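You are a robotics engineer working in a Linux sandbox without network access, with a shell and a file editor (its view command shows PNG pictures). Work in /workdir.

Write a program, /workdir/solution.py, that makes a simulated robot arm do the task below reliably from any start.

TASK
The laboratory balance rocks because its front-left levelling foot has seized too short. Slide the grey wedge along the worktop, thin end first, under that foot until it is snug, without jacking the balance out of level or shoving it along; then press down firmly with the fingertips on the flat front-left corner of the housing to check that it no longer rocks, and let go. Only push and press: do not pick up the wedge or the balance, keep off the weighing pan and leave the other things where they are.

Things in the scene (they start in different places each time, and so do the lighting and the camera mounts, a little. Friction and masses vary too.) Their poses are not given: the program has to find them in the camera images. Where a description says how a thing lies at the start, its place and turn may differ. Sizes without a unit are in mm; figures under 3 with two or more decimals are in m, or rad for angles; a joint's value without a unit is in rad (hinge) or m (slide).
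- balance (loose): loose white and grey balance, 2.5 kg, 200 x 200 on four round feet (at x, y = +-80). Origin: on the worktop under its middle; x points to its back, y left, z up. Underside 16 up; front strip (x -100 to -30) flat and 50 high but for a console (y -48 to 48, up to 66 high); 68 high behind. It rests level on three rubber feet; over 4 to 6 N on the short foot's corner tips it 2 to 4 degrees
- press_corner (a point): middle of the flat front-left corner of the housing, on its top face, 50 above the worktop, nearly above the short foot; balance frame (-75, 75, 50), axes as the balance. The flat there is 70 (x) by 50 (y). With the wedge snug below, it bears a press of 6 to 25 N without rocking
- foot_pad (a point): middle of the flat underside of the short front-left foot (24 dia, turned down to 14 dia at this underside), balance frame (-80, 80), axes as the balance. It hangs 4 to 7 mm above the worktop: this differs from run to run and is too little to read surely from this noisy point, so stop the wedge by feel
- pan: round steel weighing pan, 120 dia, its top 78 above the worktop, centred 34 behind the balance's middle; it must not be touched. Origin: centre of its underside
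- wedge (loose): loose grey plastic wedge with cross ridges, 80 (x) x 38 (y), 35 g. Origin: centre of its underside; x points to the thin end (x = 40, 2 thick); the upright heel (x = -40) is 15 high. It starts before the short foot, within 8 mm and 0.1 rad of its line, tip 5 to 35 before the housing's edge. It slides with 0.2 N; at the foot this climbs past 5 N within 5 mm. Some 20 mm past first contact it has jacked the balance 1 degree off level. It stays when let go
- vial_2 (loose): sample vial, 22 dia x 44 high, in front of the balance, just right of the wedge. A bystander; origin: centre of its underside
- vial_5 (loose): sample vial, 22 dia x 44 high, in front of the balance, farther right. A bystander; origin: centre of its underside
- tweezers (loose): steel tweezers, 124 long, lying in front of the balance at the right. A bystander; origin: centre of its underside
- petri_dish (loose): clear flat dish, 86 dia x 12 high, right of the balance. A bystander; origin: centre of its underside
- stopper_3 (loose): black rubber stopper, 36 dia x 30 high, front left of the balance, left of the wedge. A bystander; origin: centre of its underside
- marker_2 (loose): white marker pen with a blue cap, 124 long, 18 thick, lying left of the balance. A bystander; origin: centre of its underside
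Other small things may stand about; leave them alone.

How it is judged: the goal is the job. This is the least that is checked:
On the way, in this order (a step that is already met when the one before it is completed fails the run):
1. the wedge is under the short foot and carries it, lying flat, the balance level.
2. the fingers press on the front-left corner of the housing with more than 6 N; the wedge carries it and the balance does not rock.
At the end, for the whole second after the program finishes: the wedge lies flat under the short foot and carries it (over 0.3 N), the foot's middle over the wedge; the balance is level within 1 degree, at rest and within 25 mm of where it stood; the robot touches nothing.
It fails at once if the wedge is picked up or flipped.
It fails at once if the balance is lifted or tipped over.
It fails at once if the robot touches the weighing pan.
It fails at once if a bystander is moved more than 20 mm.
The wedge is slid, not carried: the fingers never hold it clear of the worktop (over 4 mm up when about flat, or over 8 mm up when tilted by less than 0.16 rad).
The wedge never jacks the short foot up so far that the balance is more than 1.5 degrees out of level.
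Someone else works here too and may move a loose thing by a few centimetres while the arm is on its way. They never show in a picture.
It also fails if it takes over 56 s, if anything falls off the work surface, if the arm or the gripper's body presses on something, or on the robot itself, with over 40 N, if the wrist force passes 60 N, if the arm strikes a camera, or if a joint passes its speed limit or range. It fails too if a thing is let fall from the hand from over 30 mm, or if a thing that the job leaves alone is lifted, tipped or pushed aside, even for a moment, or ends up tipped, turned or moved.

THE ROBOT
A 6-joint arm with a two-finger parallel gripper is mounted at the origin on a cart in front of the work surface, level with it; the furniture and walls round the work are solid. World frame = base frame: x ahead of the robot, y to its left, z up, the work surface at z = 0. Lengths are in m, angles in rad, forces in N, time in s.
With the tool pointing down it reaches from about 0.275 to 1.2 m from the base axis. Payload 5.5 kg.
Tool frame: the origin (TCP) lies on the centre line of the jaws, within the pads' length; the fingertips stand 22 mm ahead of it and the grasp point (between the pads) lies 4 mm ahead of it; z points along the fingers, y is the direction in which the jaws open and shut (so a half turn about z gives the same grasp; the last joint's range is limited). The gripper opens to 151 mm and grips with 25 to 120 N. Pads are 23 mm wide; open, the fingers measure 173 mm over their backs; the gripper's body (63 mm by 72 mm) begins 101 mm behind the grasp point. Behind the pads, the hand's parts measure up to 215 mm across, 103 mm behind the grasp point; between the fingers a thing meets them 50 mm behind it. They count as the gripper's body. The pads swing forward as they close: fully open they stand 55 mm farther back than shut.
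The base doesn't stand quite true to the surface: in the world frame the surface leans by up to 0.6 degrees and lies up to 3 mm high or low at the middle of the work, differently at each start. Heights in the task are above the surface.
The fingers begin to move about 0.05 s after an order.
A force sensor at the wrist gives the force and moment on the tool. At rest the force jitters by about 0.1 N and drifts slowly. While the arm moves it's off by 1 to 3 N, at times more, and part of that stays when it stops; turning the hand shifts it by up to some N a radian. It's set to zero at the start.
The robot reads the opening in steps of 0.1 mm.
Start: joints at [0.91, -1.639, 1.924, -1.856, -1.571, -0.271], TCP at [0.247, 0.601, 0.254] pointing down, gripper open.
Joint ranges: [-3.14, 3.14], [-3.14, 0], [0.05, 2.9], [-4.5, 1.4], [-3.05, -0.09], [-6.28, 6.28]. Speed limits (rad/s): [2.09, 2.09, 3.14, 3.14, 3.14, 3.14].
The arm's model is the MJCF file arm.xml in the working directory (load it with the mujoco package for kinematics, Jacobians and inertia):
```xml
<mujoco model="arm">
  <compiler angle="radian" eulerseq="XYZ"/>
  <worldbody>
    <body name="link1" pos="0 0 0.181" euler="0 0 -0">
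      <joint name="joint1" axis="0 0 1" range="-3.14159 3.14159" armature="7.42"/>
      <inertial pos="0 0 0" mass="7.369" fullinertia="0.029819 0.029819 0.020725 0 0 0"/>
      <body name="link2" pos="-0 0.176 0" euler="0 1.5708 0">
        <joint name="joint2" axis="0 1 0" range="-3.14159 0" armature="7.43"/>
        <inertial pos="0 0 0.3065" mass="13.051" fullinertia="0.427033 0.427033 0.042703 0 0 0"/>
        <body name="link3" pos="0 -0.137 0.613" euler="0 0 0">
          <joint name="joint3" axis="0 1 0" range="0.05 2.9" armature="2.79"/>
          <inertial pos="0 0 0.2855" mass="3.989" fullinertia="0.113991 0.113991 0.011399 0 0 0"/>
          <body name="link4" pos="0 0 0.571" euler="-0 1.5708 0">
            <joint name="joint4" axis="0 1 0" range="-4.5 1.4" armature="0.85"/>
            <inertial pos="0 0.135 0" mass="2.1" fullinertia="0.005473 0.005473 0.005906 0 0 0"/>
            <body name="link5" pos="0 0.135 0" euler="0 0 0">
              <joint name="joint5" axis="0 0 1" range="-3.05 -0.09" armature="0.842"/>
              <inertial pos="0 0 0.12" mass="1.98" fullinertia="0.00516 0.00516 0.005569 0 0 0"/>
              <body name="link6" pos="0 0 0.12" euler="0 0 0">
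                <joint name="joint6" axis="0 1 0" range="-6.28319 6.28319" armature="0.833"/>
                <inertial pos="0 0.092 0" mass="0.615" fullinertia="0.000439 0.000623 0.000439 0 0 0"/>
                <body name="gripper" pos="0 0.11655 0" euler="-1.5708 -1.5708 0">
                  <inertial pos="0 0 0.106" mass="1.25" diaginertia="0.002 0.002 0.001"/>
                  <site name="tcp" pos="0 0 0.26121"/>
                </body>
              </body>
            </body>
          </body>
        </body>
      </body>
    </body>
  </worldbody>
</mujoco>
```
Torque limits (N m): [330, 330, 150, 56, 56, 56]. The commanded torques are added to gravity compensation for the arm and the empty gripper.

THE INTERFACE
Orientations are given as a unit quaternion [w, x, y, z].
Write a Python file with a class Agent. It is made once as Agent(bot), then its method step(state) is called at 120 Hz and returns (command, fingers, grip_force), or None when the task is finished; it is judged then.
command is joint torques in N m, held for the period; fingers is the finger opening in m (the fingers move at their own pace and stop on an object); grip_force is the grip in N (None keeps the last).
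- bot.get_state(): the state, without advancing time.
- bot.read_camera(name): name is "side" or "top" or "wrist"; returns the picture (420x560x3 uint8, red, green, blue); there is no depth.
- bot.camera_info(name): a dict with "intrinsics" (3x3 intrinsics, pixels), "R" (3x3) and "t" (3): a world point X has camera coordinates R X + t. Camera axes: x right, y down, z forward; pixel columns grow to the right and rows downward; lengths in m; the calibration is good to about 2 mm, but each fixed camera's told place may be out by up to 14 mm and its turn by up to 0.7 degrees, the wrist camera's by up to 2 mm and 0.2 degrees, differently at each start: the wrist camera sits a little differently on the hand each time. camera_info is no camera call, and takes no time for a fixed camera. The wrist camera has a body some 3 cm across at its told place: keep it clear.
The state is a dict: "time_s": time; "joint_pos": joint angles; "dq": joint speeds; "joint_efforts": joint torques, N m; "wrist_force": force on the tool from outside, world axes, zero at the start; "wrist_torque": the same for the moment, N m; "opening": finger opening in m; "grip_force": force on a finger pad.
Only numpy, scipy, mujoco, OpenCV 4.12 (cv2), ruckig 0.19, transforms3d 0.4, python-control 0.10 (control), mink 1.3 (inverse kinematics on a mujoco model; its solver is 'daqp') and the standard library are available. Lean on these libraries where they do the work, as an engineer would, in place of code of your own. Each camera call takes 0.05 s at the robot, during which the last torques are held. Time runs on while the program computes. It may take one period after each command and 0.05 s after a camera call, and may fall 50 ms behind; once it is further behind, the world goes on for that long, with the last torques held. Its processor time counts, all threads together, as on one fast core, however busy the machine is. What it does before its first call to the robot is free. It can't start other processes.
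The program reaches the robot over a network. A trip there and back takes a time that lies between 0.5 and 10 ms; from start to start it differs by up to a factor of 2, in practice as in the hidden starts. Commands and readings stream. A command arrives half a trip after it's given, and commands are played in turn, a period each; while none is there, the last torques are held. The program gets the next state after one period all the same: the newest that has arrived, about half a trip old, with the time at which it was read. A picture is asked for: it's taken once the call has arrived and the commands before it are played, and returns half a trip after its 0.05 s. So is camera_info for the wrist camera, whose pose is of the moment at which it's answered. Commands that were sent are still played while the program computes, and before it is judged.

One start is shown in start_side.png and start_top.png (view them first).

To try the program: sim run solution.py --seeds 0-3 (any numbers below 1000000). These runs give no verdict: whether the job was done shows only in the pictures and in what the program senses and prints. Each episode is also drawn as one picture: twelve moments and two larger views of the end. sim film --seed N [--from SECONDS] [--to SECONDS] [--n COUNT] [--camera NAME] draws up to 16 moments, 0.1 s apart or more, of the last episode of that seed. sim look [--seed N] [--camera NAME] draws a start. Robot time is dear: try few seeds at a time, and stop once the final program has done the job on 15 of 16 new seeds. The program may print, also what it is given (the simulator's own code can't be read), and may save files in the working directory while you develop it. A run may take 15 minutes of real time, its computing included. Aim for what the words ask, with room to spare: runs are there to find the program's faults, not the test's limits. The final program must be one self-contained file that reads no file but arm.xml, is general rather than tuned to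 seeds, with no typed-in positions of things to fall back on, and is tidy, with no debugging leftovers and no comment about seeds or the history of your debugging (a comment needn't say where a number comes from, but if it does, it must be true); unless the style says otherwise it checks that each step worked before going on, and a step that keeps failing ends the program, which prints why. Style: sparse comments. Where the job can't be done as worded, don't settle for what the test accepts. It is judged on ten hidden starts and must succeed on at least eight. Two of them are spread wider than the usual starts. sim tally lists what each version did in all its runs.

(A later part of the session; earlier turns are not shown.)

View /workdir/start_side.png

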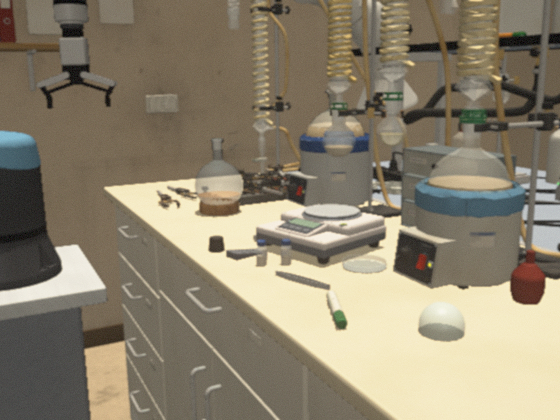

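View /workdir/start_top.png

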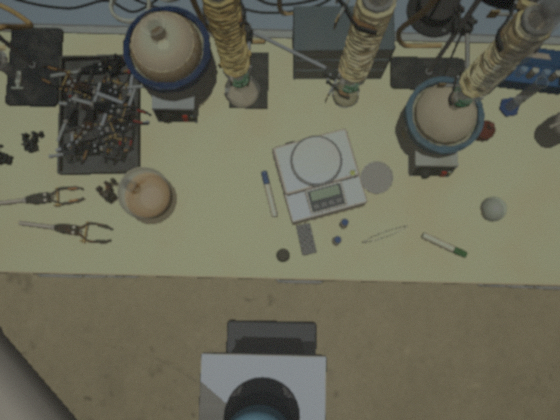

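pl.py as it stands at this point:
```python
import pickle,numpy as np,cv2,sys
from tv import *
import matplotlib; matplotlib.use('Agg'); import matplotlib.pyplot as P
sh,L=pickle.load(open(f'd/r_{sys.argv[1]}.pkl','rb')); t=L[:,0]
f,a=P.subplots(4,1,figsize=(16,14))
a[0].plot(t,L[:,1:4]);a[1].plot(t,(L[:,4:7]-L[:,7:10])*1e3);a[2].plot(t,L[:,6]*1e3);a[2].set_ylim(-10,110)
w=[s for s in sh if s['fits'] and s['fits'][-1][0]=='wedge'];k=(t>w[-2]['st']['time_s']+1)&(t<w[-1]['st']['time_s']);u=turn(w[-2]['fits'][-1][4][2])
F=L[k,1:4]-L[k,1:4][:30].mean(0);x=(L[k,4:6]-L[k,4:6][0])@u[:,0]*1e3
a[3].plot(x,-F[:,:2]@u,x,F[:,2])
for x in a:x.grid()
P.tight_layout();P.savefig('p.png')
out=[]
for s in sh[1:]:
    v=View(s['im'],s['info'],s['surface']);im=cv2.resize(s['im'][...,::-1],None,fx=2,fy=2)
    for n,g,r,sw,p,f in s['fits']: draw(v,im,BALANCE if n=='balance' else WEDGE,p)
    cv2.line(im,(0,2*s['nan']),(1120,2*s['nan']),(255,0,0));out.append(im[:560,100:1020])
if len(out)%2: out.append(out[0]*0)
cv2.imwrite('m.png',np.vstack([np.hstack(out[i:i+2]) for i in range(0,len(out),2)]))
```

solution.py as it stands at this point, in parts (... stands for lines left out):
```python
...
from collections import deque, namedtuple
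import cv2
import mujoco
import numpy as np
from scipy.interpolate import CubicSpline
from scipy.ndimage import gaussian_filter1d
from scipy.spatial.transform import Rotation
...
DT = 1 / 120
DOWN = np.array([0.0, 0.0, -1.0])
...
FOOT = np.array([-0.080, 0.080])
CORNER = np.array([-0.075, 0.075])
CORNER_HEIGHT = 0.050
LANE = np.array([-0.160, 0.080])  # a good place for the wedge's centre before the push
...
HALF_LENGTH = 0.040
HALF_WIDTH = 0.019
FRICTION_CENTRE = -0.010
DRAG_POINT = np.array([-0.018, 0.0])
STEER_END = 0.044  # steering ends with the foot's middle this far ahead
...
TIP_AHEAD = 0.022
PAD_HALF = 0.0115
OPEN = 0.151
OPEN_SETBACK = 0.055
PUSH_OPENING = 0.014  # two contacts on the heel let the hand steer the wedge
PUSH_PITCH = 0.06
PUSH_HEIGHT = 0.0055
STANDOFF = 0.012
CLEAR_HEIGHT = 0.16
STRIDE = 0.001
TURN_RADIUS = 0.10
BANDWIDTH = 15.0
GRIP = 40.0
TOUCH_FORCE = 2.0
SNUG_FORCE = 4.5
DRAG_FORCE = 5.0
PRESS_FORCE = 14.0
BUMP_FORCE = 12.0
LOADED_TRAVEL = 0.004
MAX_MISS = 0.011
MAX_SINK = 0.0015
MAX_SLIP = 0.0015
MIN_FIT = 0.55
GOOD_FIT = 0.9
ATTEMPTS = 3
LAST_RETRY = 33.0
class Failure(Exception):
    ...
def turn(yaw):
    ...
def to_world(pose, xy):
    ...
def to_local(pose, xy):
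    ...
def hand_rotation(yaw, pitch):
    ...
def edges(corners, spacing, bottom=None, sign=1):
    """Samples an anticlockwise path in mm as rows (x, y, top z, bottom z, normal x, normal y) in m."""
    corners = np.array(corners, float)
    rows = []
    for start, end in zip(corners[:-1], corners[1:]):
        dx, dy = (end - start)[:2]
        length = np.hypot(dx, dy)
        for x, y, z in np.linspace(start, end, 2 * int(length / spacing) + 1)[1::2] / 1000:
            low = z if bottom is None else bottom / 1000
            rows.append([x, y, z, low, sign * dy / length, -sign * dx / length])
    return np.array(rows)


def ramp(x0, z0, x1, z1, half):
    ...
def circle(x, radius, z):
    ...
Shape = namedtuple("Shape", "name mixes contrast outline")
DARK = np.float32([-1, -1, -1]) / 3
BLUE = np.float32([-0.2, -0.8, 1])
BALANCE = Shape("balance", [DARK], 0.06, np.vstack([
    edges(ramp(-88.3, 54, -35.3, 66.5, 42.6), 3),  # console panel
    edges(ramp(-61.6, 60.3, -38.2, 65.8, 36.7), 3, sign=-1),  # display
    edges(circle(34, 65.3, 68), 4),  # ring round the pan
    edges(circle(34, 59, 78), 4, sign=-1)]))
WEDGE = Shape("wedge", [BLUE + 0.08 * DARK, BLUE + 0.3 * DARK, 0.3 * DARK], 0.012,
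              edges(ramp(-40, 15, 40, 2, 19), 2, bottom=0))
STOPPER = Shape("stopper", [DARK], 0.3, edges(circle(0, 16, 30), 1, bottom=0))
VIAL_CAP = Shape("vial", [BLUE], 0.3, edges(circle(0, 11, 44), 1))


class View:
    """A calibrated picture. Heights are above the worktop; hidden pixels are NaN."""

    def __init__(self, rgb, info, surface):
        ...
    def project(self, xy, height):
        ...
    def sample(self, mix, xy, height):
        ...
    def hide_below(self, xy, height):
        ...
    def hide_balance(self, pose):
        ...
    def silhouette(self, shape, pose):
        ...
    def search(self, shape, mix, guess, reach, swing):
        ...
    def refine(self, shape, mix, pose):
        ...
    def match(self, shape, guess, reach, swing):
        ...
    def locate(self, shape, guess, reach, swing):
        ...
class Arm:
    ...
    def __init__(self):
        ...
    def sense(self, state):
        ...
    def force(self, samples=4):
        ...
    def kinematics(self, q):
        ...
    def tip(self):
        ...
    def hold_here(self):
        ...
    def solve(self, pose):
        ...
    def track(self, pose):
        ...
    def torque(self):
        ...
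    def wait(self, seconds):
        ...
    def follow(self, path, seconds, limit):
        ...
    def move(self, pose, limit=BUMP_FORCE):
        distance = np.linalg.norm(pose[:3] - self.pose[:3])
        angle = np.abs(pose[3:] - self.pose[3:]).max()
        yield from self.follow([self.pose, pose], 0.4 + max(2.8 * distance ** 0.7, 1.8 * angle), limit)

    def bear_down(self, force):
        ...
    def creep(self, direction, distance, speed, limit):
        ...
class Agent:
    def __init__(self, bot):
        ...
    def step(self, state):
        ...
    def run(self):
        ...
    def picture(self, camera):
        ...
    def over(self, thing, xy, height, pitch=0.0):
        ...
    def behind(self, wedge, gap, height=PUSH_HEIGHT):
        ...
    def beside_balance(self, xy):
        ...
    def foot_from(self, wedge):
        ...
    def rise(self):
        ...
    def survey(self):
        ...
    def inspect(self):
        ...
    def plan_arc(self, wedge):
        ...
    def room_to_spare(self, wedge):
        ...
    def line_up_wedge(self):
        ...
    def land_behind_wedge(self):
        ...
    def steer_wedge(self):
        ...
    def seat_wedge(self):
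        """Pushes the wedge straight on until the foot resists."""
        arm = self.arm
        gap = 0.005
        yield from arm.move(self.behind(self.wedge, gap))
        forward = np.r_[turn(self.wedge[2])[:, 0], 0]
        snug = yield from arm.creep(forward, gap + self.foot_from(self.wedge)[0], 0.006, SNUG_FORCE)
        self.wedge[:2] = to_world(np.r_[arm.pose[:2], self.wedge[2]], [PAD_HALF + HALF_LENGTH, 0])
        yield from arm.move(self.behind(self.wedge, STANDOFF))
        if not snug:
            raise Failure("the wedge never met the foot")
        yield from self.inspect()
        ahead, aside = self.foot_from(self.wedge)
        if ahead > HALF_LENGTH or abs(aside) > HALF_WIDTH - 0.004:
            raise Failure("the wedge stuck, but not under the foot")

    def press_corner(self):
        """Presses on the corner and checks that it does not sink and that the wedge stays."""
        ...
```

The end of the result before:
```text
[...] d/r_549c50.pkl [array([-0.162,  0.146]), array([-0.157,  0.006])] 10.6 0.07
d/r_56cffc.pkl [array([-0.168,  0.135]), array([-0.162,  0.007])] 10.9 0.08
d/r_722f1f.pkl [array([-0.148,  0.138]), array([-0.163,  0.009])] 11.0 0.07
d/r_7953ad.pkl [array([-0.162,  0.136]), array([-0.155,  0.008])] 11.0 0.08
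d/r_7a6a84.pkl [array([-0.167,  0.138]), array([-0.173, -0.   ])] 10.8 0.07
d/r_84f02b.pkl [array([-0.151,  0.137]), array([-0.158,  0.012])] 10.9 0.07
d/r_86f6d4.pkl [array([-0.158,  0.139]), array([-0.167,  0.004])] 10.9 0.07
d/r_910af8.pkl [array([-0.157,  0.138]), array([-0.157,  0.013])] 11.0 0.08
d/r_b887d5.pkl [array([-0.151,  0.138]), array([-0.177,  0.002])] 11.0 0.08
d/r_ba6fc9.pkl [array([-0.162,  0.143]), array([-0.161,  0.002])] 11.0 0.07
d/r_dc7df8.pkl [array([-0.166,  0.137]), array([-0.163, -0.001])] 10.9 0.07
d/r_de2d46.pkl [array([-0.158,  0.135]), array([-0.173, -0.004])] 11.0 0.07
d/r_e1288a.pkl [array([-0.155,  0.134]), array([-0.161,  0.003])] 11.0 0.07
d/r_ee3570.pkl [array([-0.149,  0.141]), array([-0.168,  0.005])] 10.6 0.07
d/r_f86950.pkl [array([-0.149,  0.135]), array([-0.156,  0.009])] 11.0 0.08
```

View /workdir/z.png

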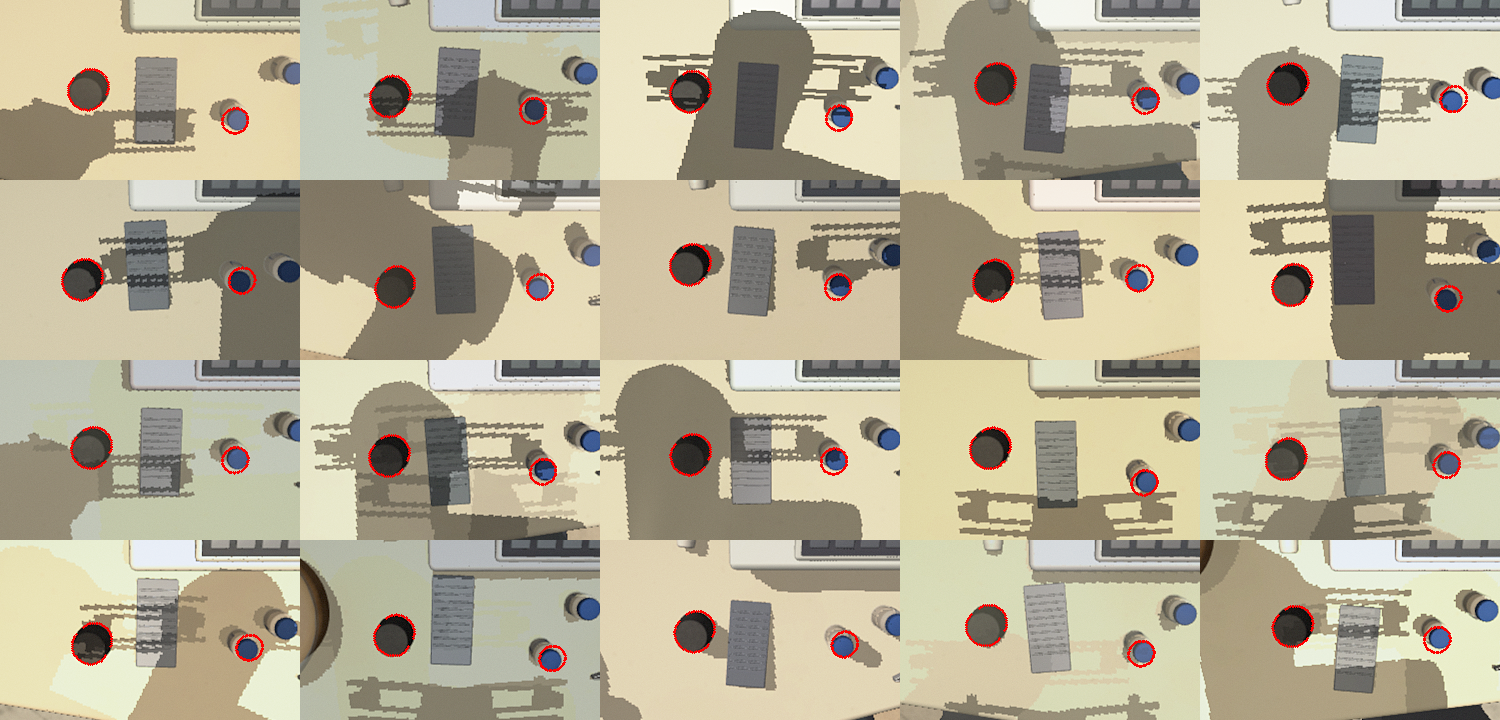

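```bash
cd /workdir; python - <<'E'
s=open('solution.py').read()
s=s.replace("circle(0, 11, 44)","circle(0, 8.5, 44)")
s=s.replace("""        yield from self.follow([self.pose, pose], 0.4 + max(2.8 * distance ** 0.7, 1.8 * angle), limit)""","""        seconds = 0.4 + max(2.8 * distance ** 0.7, 4.5 * distance, 1.8 * angle)
        yield from self.follow([self.pose, pose], seconds, limit)""")
open('solution.py','w').write(s)
E
cat > disp.py <<'E'
_run0=Agent.run
def _run(self):
    arm=self.arm
    yield from self.survey()
    x=to_local(self.balance,self.wedge[:2])[0]
    target=np.r_[to_world(self.balance,[x,.08+SIDE]),self.wedge[2]]
    yield from arm.move(self.over(self.wedge, DRAG_POINT, 0.07))
    yield from arm.move(self.over(self.wedge, DRAG_POINT, 0.022))
    yield from arm.creep(DOWN, 0.015, 0.006, TOUCH_FORCE)
    yield from arm.bear_down(DRAG_FORCE)
    yield from arm.follow([arm.pose, arm.pose + np.r_[target - self.wedge, 0, 0]], 1.5, BUMP_FORCE)
    yield from arm.bear_down(0.0)
    yield from self.rise()
    print('displaced to',target)
    yield from _run0(self)
Agent.run=_run
E
(cat solution.py hook.py disp.py; echo "SIDE=-.034") > dev.py; sim run dev.py --seeds 18;python pl.py 7a6a84
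cat > short.py <<'E'
_creep=Arm.creep; _n=[0]
def creep(s,d,dist,v,lim):
    if lim==SNUG_FORCE and not _n[0]:
        _n[0]=1; yield from _creep(s,d,.011,v,lim); return True
    return (yield from _creep(s,d,dist,v,lim))
Arm.creep=creep
E
cat solution.py hook.py short.py > dev.py; sim run dev.py --seeds 3
```

View /workdir/p.png

```text
seed 18: stopped at 5.56 s: the program stopped with an error, or used up its computing time (5.56 s, 0.09 s of it while the program computed)
  peaks (forces smoothed over 0.04 s; joint_speed as a share of its limit): {'wrist_N': 1.03, 'joint_speed': 0.39}
  printed:
    Traceback (most recent call last):
      File "/workdir/dev.py", line 589, in step
        r=super().step(st)
      File "/workdir/dev.py", line 357, in step
        next(self.script)
        ~~~~^^^^^^^^^^^^^
      File "/workdir/dev.py", line 598, in _run
        yield from self.survey()
      File "/workdir/dev.py", line 430, in survey
        (view.search(shape, shape.mixes[0], self.beside_balance(LANE + [0, side]), 0.05, 0)[:2], radius)
         ~~~~~~~~~~~^^^^^^^^^^^^^^^^^^^^^^^^^^^^^^^^^^^^^^^^^^^^^^^^^^^^^^^^^^^^^^^^^^^^^^^
      File "/workdir/dev.py", line 159, in search
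        cell = np.linalg.norm(shape.outline[:, :2], axis=1).max() / 32
                              ~~~~~~~~~~~~~^^^^^^^
    IndexError: too many indices for array: array is 1-dimensional, but 2 were indexed
    0.3 balance [ 0.6125 -0.044  -0.2519] d [ 75.5 -15.2] -0.252 fit 0.85 cpu 0.39 surf 0.0 
       top wedge inbal [-142.536    80.8202] 0.022
    4.1 balance [ 0.6072 -0.0539 -0.2528] d [ -2.7 -10.9] -0.001 fit 0.89 cpu 0.07 surf 0.0 
    5.5 balance [ 0.6077 -0.0547 -0.2504] d [ 0.7 -0.6] 0.002 fit 1.00 cpu 0.06 surf 0.0 
    5.5 wedge [ 0.487   0.061  -0.2364] d [14.4  2.1] 0.014 fit 1.00 cpu 0.17 surf 0.0 inbal [-145.6437   82.1466] 0.014 foot [65.6073 -3.0645]
seed 18 drawn, picture: /workdir/pics/film_25_18.png
1 run
seed 3: stopped at 5.60 s: the program stopped with an error, or used up its computing time (5.6 s, 0.1 s of it while the program computed)
  peaks (forces smoothed over 0.04 s; joint_speed as a share of its limit): {'wrist_N': 1.04, 'joint_speed': 0.42}
  printed:
    Traceback (most recent call last):
      File "/workdir/dev.py", line 589, in step
        r=super().step(st)
      File "/workdir/dev.py", line 357, in step
        next(self.script)
        ~~~~^^^^^^^^^^^^^
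      File "/workdir/dev.py", line 365, in run
        yield from self.survey()
      File "/workdir/dev.py", line 430, in survey
        (view.search(shape, shape.mixes[0], self.beside_balance(LANE + [0, side]), 0.05, 0)[:2], radius)
         ~~~~~~~~~~~^^^^^^^^^^^^^^^^^^^^^^^^^^^^^^^^^^^^^^^^^^^^^^^^^^^^^^^^^^^^^^^^^^^^^^^
      File "/workdir/dev.py", line 159, in search
        cell = np.linalg.norm(shape.outline[:, :2], axis=1).max() / 32
                              ~~~~~~~~~~~~~^^^^^^^
    IndexError: too many indices for array: array is 1-dimensional, but 2 were indexed
    0.3 balance [ 0.6157 -0.0281  0.0532] d [91.  26.8] 0.053 fit 0.91 cpu 0.34 surf 0.0 
       top wedge inbal [-171.3925   78.9426] -0.074
    4.1 balance [ 0.615  -0.0167  0.0495] d [-0.1 11.4] -0.004 fit 0.99 cpu 0.08 surf 0.0 
    5.5 balance [ 0.6155 -0.0164  0.0498] d [0.6 0.2] 0.000 fit 1.00 cpu 0.05 surf 0.0 
    5.5 wedge [ 0.441   0.0537 -0.0177] d [-10.8  -1.2] -0.067 fit 1.00 cpu 0.15 surf 0.0 inbal [-170.8114   78.7605] -0.067 foot [90.5214  7.3573]
seed 3 drawn, picture: /workdir/pics/film_26_3.png
1 run
```

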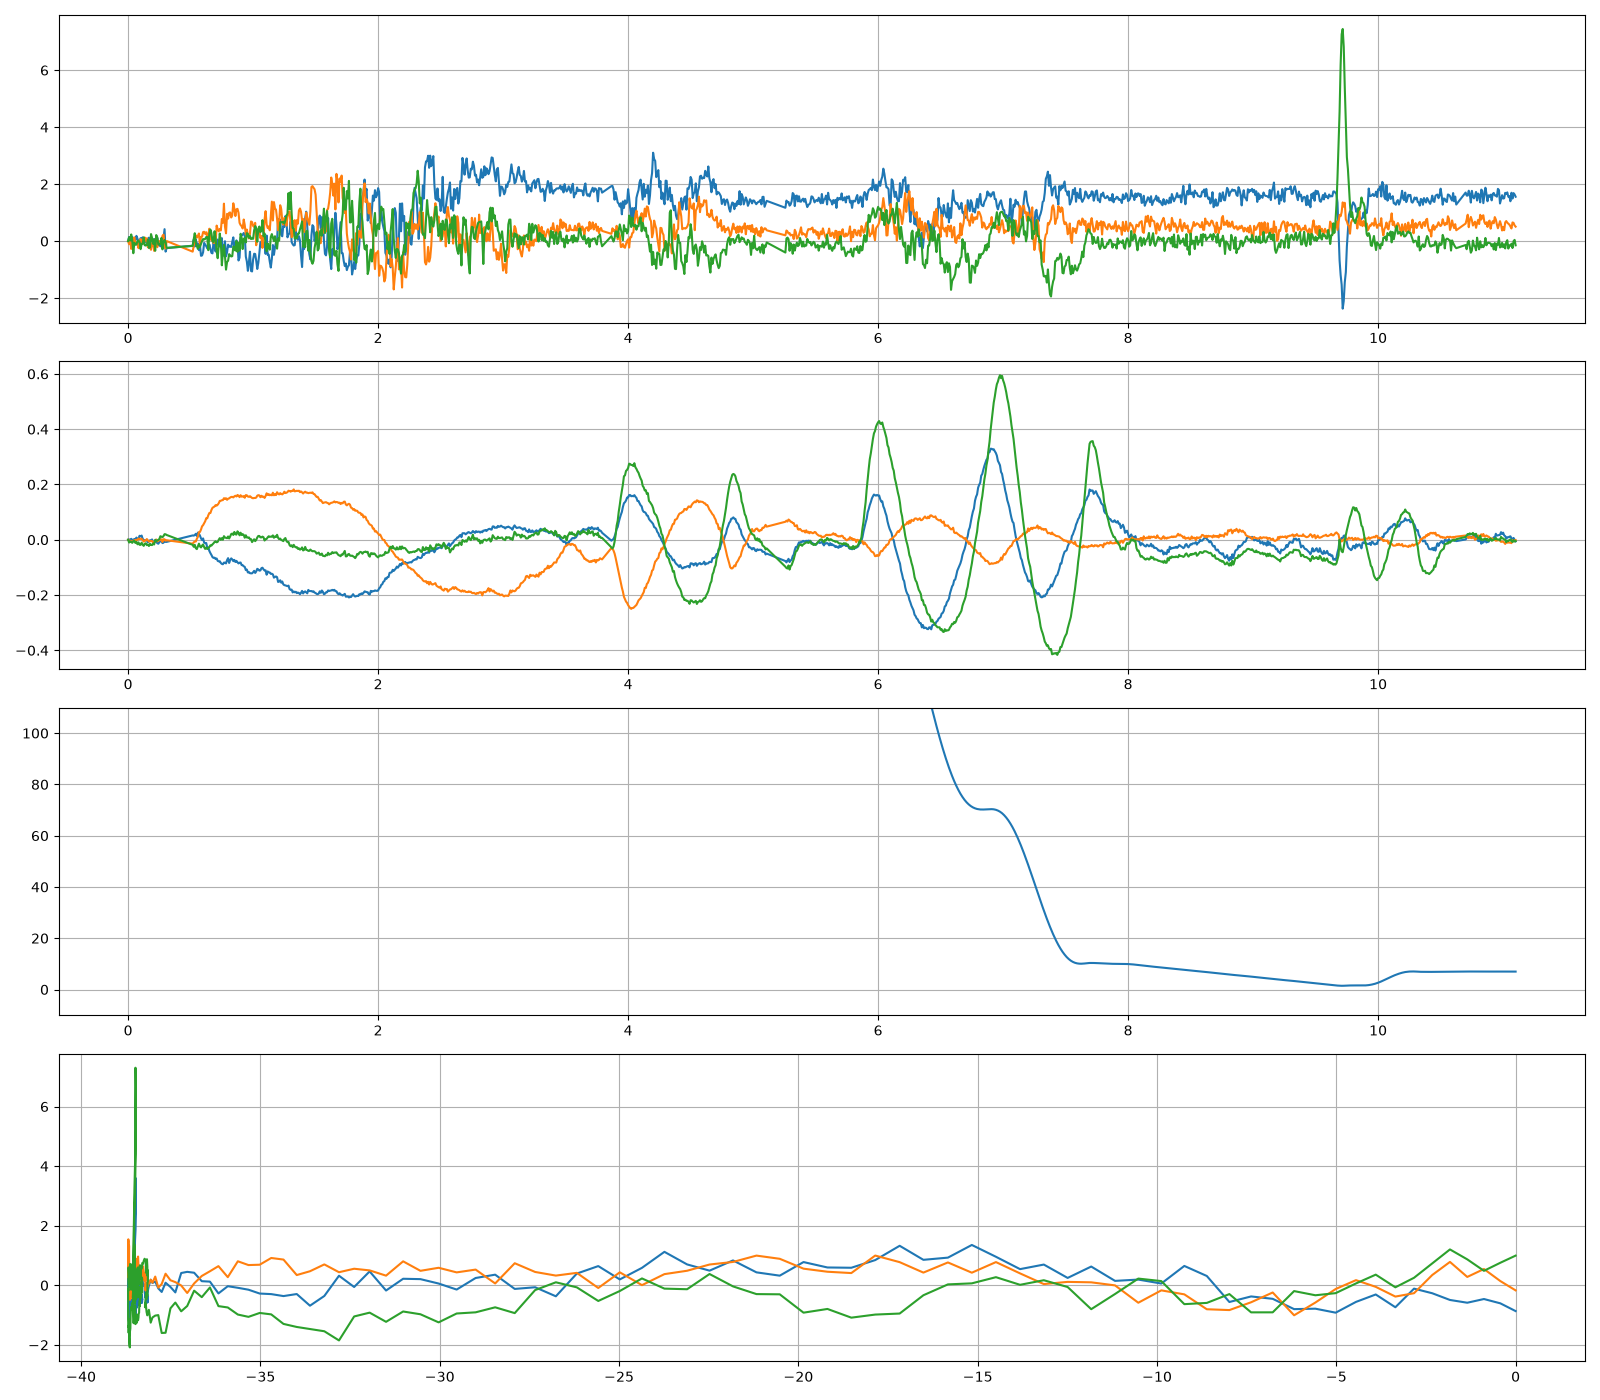

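```bash
cd /workdir; sed -i 's/2 \* int(length \/ spacing) + 1/2 * max(1, int(length \/ spacing)) + 1/' solution.py; python off.py | head -8 || exit
(cat solution.py hook.py disp.py; echo "SIDE=-.034") > dev.py; sim run dev.py --seeds 18;python pl.py 7a6a84
cat solution.py hook.py short.py > dev.py; sim run dev.py --seeds 3
```

View /workdir/p.png

```text
[0.51 0.59 0.62 0.37 0.49 0.55 0.21 0.36 0.44 0.44 0.49 0.52 0.35 0.42 0.46 0.22 0.33 0.39 0.37 0.41 0.43 0.32 0.36 0.39 0.23 0.3  0.34]
[-1.3109 -2.4594  1.897  -2.3984 -1.6943 -1.8113] [ 0.9098 -1.3276  2.7504 -1.5868 -1.3708  0.8869]
d/r_030c11.pkl [array([-0.153,  0.14 ]), array([-0.174,  0.007])] 11.0 0.12
d/r_1efb2b.pkl [array([-0.159,  0.138]), array([-0.164,  0.01 ])] 10.9 0.11
d/r_234988.pkl [array([-0.155,  0.138]), array([-0.172,  0.004])] 11.0 0.12
d/r_2530c9.pkl [array([-0.147,  0.133]), array([-0.156,  0.   ])] 10.7 0.1
d/r_5483cf.pkl [array([-0.148,  0.14 ]), array([-0.158, -0.002])] 10.9 0.12
d/r_549c50.pkl [array([-0.162,  0.146]), array([-0.158,  0.008])] 10.6 0.09
seed 18: ran (51.95 s, 0.24 s of it while the program computed)
  peaks (forces smoothed over 0.04 s; joint_speed as a share of its limit): {'wrist_N': 13.56, 'joint_speed': 0.39}
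  printed:
    0.3 balance [ 0.6125 -0.044  -0.2519] d [ 75.5 -15.2] -0.252 fit 0.85 cpu 0.34 surf 0.0 
       top wedge inbal [-142.536    80.8202] 0.022
    4.1 balance [ 0.6072 -0.0539 -0.2528] d [ -2.7 -10.9] -0.001 fit 0.89 cpu 0.08 surf 0.0 
    5.5 balance [ 0.6077 -0.0547 -0.2504] d [ 0.7 -0.6] 0.002 fit 1.00 cpu 0.06 surf 0.0 
    5.5 wedge [ 0.487   0.061  -0.2364] d [14.4  2.1] 0.014 fit 1.00 cpu 0.16 surf 0.0 inbal [-145.6437   82.1466] 0.014 foot [65.6073 -3.0645]
    displaced to [ 0.478   0.026  -0.2364]
    14.9 balance [ 0.6073 -0.0539 -0.2525] d [-0.6  0.7] -0.002 fit 0.91 cpu 0.07 surf 0.0 
    16.2 balance [ 0.6077 -0.0546 -0.2499] d [ 0.6 -0.6] 0.003 fit 1.00 cpu 0.04 surf 0.0 
    16.2 wedge [ 0.4781  0.0261 -0.2316] d [ 14.5 -33.8] 0.018 fit 1.00 cpu 0.10 surf 0.0 inbal [-145.5031   46.2306] 0.018 foot [66.1111 32.5629]
    28.7 wedge [ 0.4768  0.0376 -0.2379] d [ 0.7 -0.5] -0.006 fit 1.00 cpu 0.02 surf 1.4 inbal [-149.6492   57.022 ] 0.012 foot [69.9198 22.1411]
    34.0 balance [ 0.6076 -0.0548 -0.2522] d [ 0.  -0.1] -0.002 fit 0.99 cpu 0.04 surf 1.4 
    34.0 wedge [0.5067 0.0379 0.051 ] d [-0.1  0.2] -0.003 fit 1.00 cpu 0.04 surf 1.4 inbal [-120.8742   64.5518] 0.303 foot [43.6221  2.5416]
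    42.5 balance [ 0.6075 -0.0549 -0.2535] d [-0.1 -0.1] -0.001 fit 0.98 cpu 0.04 surf 1.4 
    42.5 wedge [0.528  0.0387 0.0467] d [-0.1 -0.1] -0.004 fit 1.00 cpu 0.04 surf 1.4 inbal [-100.4764   70.6935] 0.300 foot [22.3126  2.8356]
    pressed with 13.5 N; the corner sank 0.2 mm
    50.6 balance [ 0.6075 -0.0549 -0.2539] d [-0. -0.] -0.000 fit 0.99 cpu 0.04 surf 1.4 
    50.6 wedge [0.5279 0.0387 0.0462] d [-0.1 -0.1] -0.001 fit 1.00 cpu 0.04 surf 1.4 inbal [-100.5376   70.5667] 0.300 foot [22.4084  2.9402]
    done: the wedge is snug and the balance does not rock
    d/r_7a6a84.pkl
seed 18 drawn, picture: /workdir/pics/film_27_18.png
1 run
seed 3: ran (53.07 s, 0.24 s of it while the program computed)
  peaks (forces smoothed over 0.04 s; joint_speed as a share of its limit): {'wrist_N': 13.35, 'joint_speed': 0.42}
  printed:
    0.3 balance [ 0.6157 -0.0281  0.0532] d [91.  26.8] 0.053 fit 0.91 cpu 0.36 surf 0.0 
       top wedge inbal [-171.3925   78.9426] -0.074
    4.1 balance [ 0.615  -0.0167  0.0495] d [-0.1 11.4] -0.004 fit 0.99 cpu 0.08 surf 0.0 
    5.5 balance [ 0.6155 -0.0164  0.0498] d [0.6 0.2] 0.000 fit 1.00 cpu 0.05 surf 0.0 
    5.5 wedge [ 0.441   0.0537 -0.0177] d [-10.8  -1.2] -0.067 fit 1.00 cpu 0.12 surf 0.0 inbal [-170.8114   78.7605] -0.067 foot [90.5214  7.3573]
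    12.1 wedge [ 0.4407  0.0535 -0.0166] d [-0.3 -0.3] 0.001 fit 1.00 cpu 0.03 surf -3.4 inbal [-171.1394   78.527 ] -0.066 foot [90.8414  7.5103]
    18.3 balance [ 0.6159 -0.0173  0.0496] d [ 0.3 -0.9] -0.000 fit 1.00 cpu 0.04 surf -3.4 
    18.3 wedge [0.4896 0.0572 0.0658] d [1.  0.4] 0.001 fit 1.00 cpu 0.03 surf -3.4 inbal [-122.4563   80.6942] 0.016 foot [42.4395 -1.3841]
    24.2 balance [ 0.6157 -0.0173  0.0496] d [-0.2  0. ] 0.000 fit 0.99 cpu 0.04 surf -3.4 
    24.2 wedge [0.4967 0.0577 0.0695] d [1.  0.1] 0.004 fit 1.00 cpu 0.04 surf -3.4 inbal [-115.1721   80.8616] 0.020 foot [35.1481 -1.5599]
    pressed with 4.6 N; the corner sank 2.1 mm
    attempt failed: the balance still rocks
    32.6 balance [ 0.6152 -0.0169  0.0484] d [-0.5  0.5] -0.001 fit 0.96 cpu 0.06 surf -3.4 
    34.0 balance [ 0.6157 -0.0171  0.0505] d [ 0.5 -0.3] 0.002 fit 1.00 cpu 0.05 surf -3.4 
    34.0 wedge [0.4967 0.0578 0.0681] d [44.9  0.8] 0.018 fit 1.00 cpu 0.16 surf -3.4 inbal [-115.0776   80.8428] 0.018 foot [35.0573 -1.4606]
    36.9 wedge [0.4969 0.0575 0.066 ] d [ 0.2 -0.3] -0.002 fit 1.00 cpu 0.03 surf -3.4 inbal [-114.8967   80.5191] 0.016 foot [34.8844 -1.061 ]
    43.8 balance [ 0.6156 -0.0174  0.05  ] d [-0.1 -0.3] -0.001 fit 0.98 cpu 0.04 surf -3.4 
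    43.8 wedge [0.5142 0.0588 0.0678] d [0.8 0.2] 0.002 fit 1.00 cpu 0.04 surf -3.4 inbal [-97.5296  81.1142] 0.018 foot [17.5071 -1.4258]
    pressed with 13.3 N; the corner sank 0.2 mm
    51.7 balance [ 0.6156 -0.0174  0.0496] d [-0. -0.] -0.000 fit 0.98 cpu 0.05 surf -3.4 
    51.7 wedge [0.5142 0.0588 0.066 ] d [-0. -0.] -0.002 fit 1.00 cpu 0.05 surf -3.4 inbal [-97.545  81.058] 0.016 foot [17.5253 -1.3454]
    done: the wedge is snug and the balance does not rock
    d/r_234988.pkl
seed 3 drawn, picture: /workdir/pics/film_28_3.png
1 run
```

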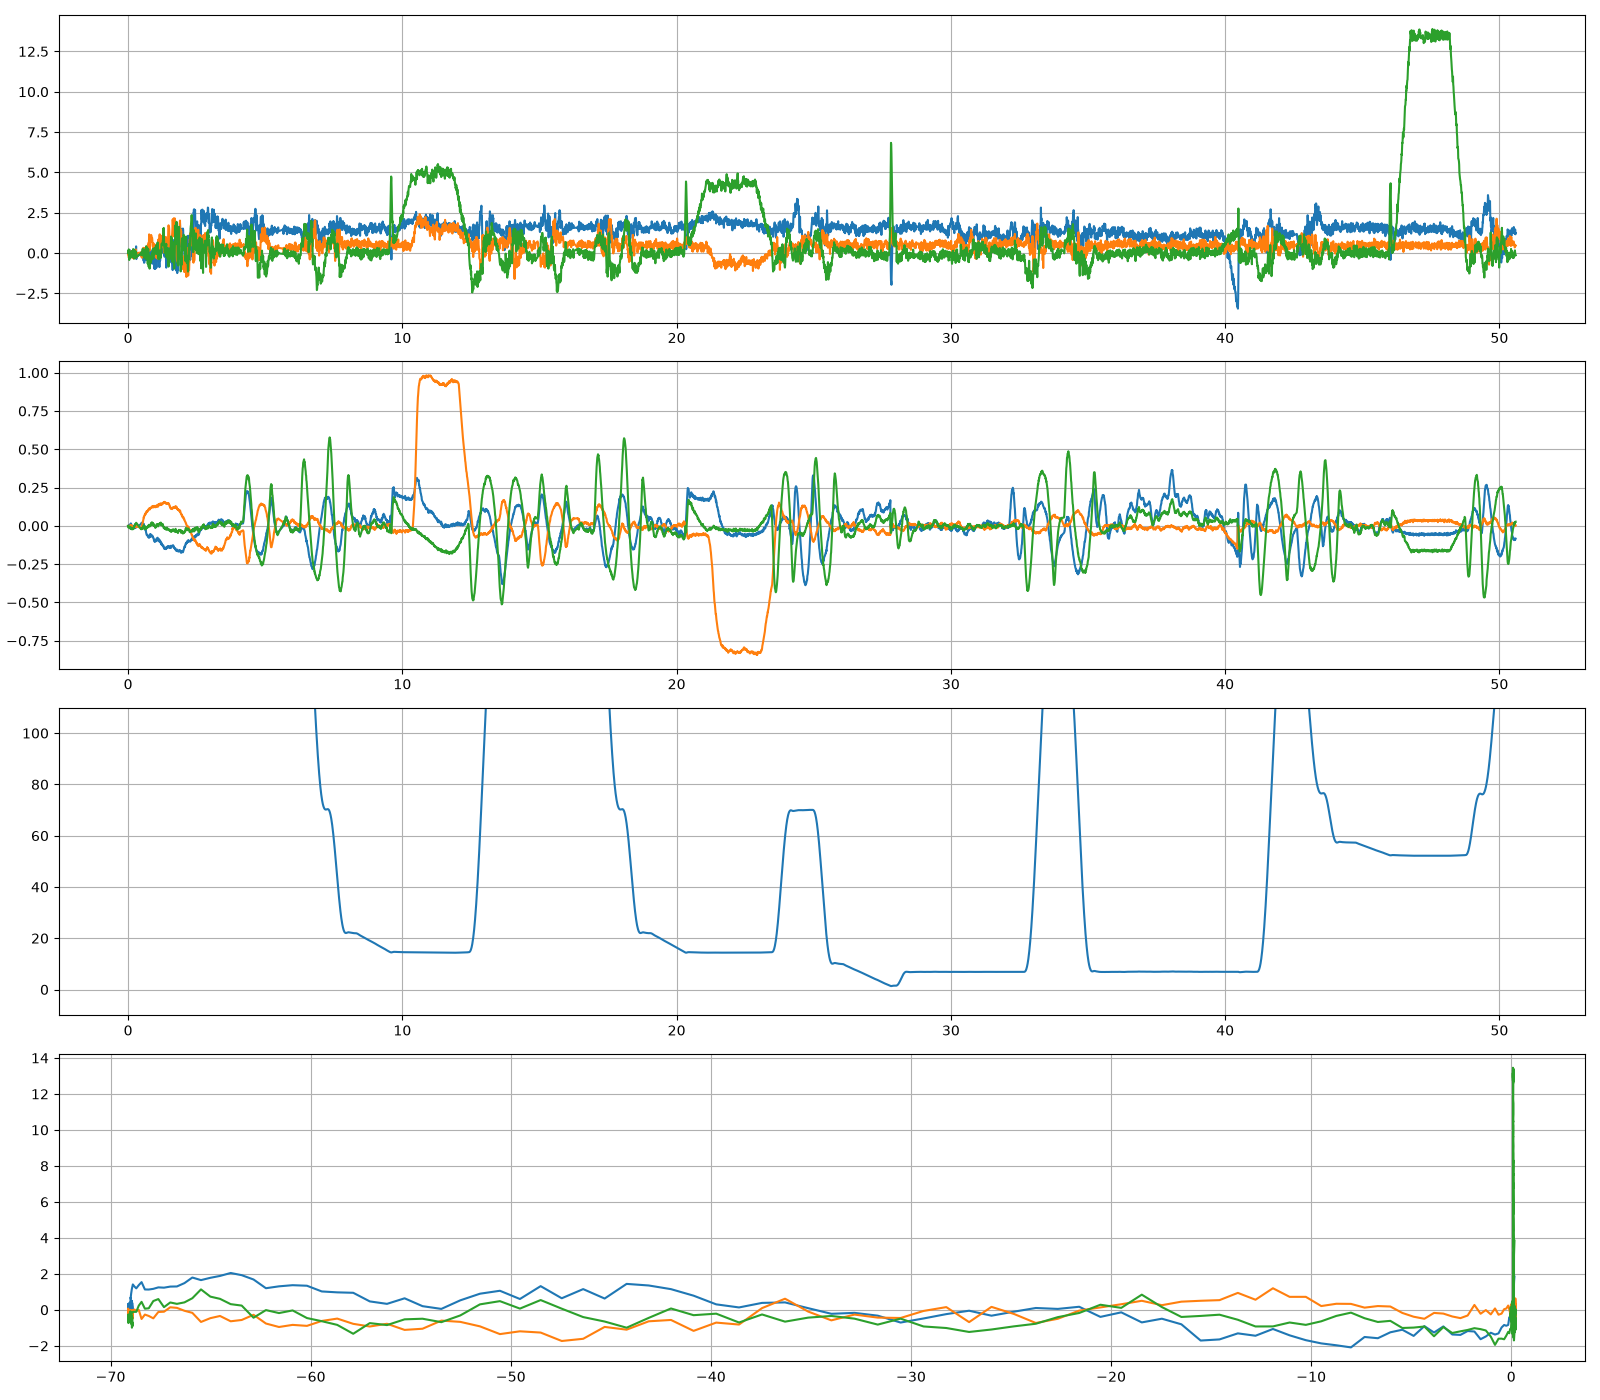

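```bash
cd /workdir; python - <<'E'
s=open('solution.py').read()
s=s.replace('''            raise Failure("the wedge stuck, but not under the foot")
''','''            raise Failure("the wedge stuck, but not under the foot")
        print(f"wedge seated: the foot is {1000 * (HALF_LENGTH - ahead):.0f} mm from its tip "
              f"and {1000 * abs(aside):.1f} mm off its centre line")
''')
open('solution.py','w').write(s)
E
(cat solution.py hook.py; cat <<'E'
_run0=Agent.run
def _run(self):
    yield from _run0(self)
    self.arm.opening=PUSH_OPENING
    yield from self.arm.move(self.behind(self.wedge, STANDOFF))
    yield from self.seat_wedge()
Agent.run=_run
E
) > dev.py; sim run dev.py --seeds 9 | tail -12; python pl.py ee3570; sed -n 1,400p solution.py | sed -n '225,345p'; awk 'length>110' solution.py; python -m pyflakes solution.py
```

View /workdir/p.png

```text
    23.6 wedge [ 0.4865 -0.0892  0.0858] d [1.5 0.1] 0.002 fit 1.00 cpu 0.04 surf 0.7 inbal [-110.7795   82.9488] -0.084 foot [30.9185 -0.3413]
    wedge seated: the foot is 9 mm from its tip and 0.3 mm off its centre line
    pressed with 13.3 N; the corner sank 0.2 mm
    32.3 balance [ 0.6098 -0.1523  0.1694] d [-0.  -0.1] -0.001 fit 1.00 cpu 0.04 surf 0.7 
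    32.3 wedge [ 0.4865 -0.0893  0.0838] d [-0.  -0.1] -0.002 fit 1.00 cpu 0.04 surf 0.7 inbal [-110.872    82.8318] -0.086 foot [31.0011 -0.1815]
    done: the wedge is snug and the balance does not rock
    37.1 balance [ 0.6098 -0.1522  0.1704] d [0. 0.] 0.001 fit 1.00 cpu 0.04 surf 0.7 
    37.1 wedge [ 0.4867 -0.0893  0.0848] d [1.5 0. ] 0.001 fit 1.00 cpu 0.04 surf 0.7 inbal [-110.653    82.8743] -0.086 foot [30.7865 -0.2449]
    wedge seated: the foot is 9 mm from its tip and 0.2 mm off its centre line
    d/r_ee3570.pkl
seed 9 drawn, picture: /workdir/pics/film_29_9.png
1 run
        self.model = mujoco.MjModel.from_xml_path("arm.xml")
        self.model.opt.gravity[:] = 0
        self.data = mujoco.MjData(self.model)
        self.forces = deque(maxlen=30)
        self.integral = np.zeros(6)
        self.push = np.zeros(3)
        self.opening = OPEN
        self.coasting = False
        self.q = None

    def sense(self, state):
        self.state = state
        self.forces.append(np.array(state["wrist_force"]))
        if self.q is None:
            self.hold_here()

    def force(self, samples=4):
        return np.mean(list(self.forces)[-samples:], axis=0)

    def kinematics(self, q):
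        self.data.qpos[:] = q
        mujoco.mj_kinematics(self.model, self.data)
        mujoco.mj_comPos(self.model, self.data)
        R = self.data.site_xmat[0].reshape(3, 3).copy()
        tip = self.data.site_xpos[0] + TIP_AHEAD * R[:, 2]
        J = np.zeros((6, 6))
        mujoco.mj_jac(self.model, self.data, J[:3], J[3:], tip, self.model.site_bodyid[0])
        return tip, R, J

    def tip(self):
        return self.kinematics(self.state["joint_pos"])[0]

    def hold_here(self):
        self.q = np.array(self.state["joint_pos"])
        self.dq, self.ddq = np.zeros(6), np.zeros(6)
        tip, R, _ = self.kinematics(self.q)
        self.pose = np.r_[tip, np.arctan2(R[1, 0], R[0, 0]), np.arcsin(R[2, 0])]
        self.q = self.solve(self.pose)

    def solve(self, pose):
        q, target = self.q.copy(), hand_rotation(*pose[3:])
        for _ in range(3):
            tip, R, J = self.kinematics(q)
            q += np.linalg.solve(J, np.r_[pose[:3] - tip, Rotation.from_matrix(target @ R.T).as_rotvec()])
        return q

    def track(self, pose):
        q = self.solve(pose)
        dq = (q - self.q) / DT
        self.ddq = np.clip((dq - self.dq) / DT, -6, 6)
        self.pose, self.q, self.dq = np.array(pose), q, dq

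    def torque(self):
        if self.coasting:
            return np.zeros(6)
        q, dq = np.array(self.state["joint_pos"]), np.array(self.state["dq"])
        J = self.kinematics(q)[2]
        self.data.qvel[:] = self.dq
        mujoco.mj_forward(self.model, self.data)
        spring = BANDWIDTH ** 2 * (self.q - q)
        if not self.push.any():
            self.integral += 3 * spring * DT
        acceleration = self.ddq + spring + self.integral + 1.5 * BANDWIDTH * (self.dq - dq)
        torque = np.zeros(6)
        mujoco.mj_mulM(self.model, self.data, torque, acceleration)
        return torque + self.data.qfrc_bias + J[:3].T @ self.push

    def wait(self, seconds):
        for _ in range(round(seconds / DT)):
            self.track(self.pose)
            yield

    def follow(self, path, seconds, limit):
        """Runs through evenly spaced poses with a minimum-jerk timing."""
        spline = CubicSpline(np.linspace(0, 1, len(path)), path)
        rest = self.force(30)
        for s in np.linspace(0, 1, round(seconds / DT) + 1)[1:]:
            self.track(spline(s ** 3 * (10 - 15 * s + 6 * s * s)))
            yield
            if np.linalg.norm(self.force() - rest) > limit:
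                self.hold_here()
                raise Failure("the hand met something on its way")

    def move(self, pose, limit=BUMP_FORCE):
        distance = np.linalg.norm(pose[:3] - self.pose[:3])
        angle = np.abs(pose[3:] - self.pose[3:]).max()
        seconds = 0.4 + max(2.8 * distance ** 0.7, 4.5 * distance, 1.8 * angle)
        yield from self.follow([self.pose, pose], seconds, limit)

    def bear_down(self, force):
        for push in np.linspace(self.push, force * DOWN, 70):
            self.push = push
            yield from self.wait(DT)

    def creep(self, direction, distance, speed, limit):
        """Goes straight until the force against the hand reaches limit. Returns whether it did.

        A lesser force that lasts for LOADED_TRAVEL counts as well.
        """
        yield from self.wait(0.3)
        rest, start = self.force(24), self.pose.copy()
        travelled = pace = loaded = 0.0
        met = False
        while travelled < distance and not met:
            pace = min(speed, pace + 0.06 * DT)
            travelled += pace * DT
            self.track(start + travelled * np.r_[direction, 0, 0])
            # Meeting the load by feedforward keeps the hand from being bent off its line.
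            self.push = 0.85 * ((rest - self.force(8)) @ direction) * direction
            yield
            load = (rest - self.force()) @ direction
            loaded = loaded + pace * DT if load > TOUCH_FORCE else 0.0
            met = load > limit or loaded > LOADED_TRAVEL
        self.push = np.zeros(3)
        self.hold_here()
        yield from self.wait(0.15)
        return met


class Agent:
    def __init__(self, bot):
```

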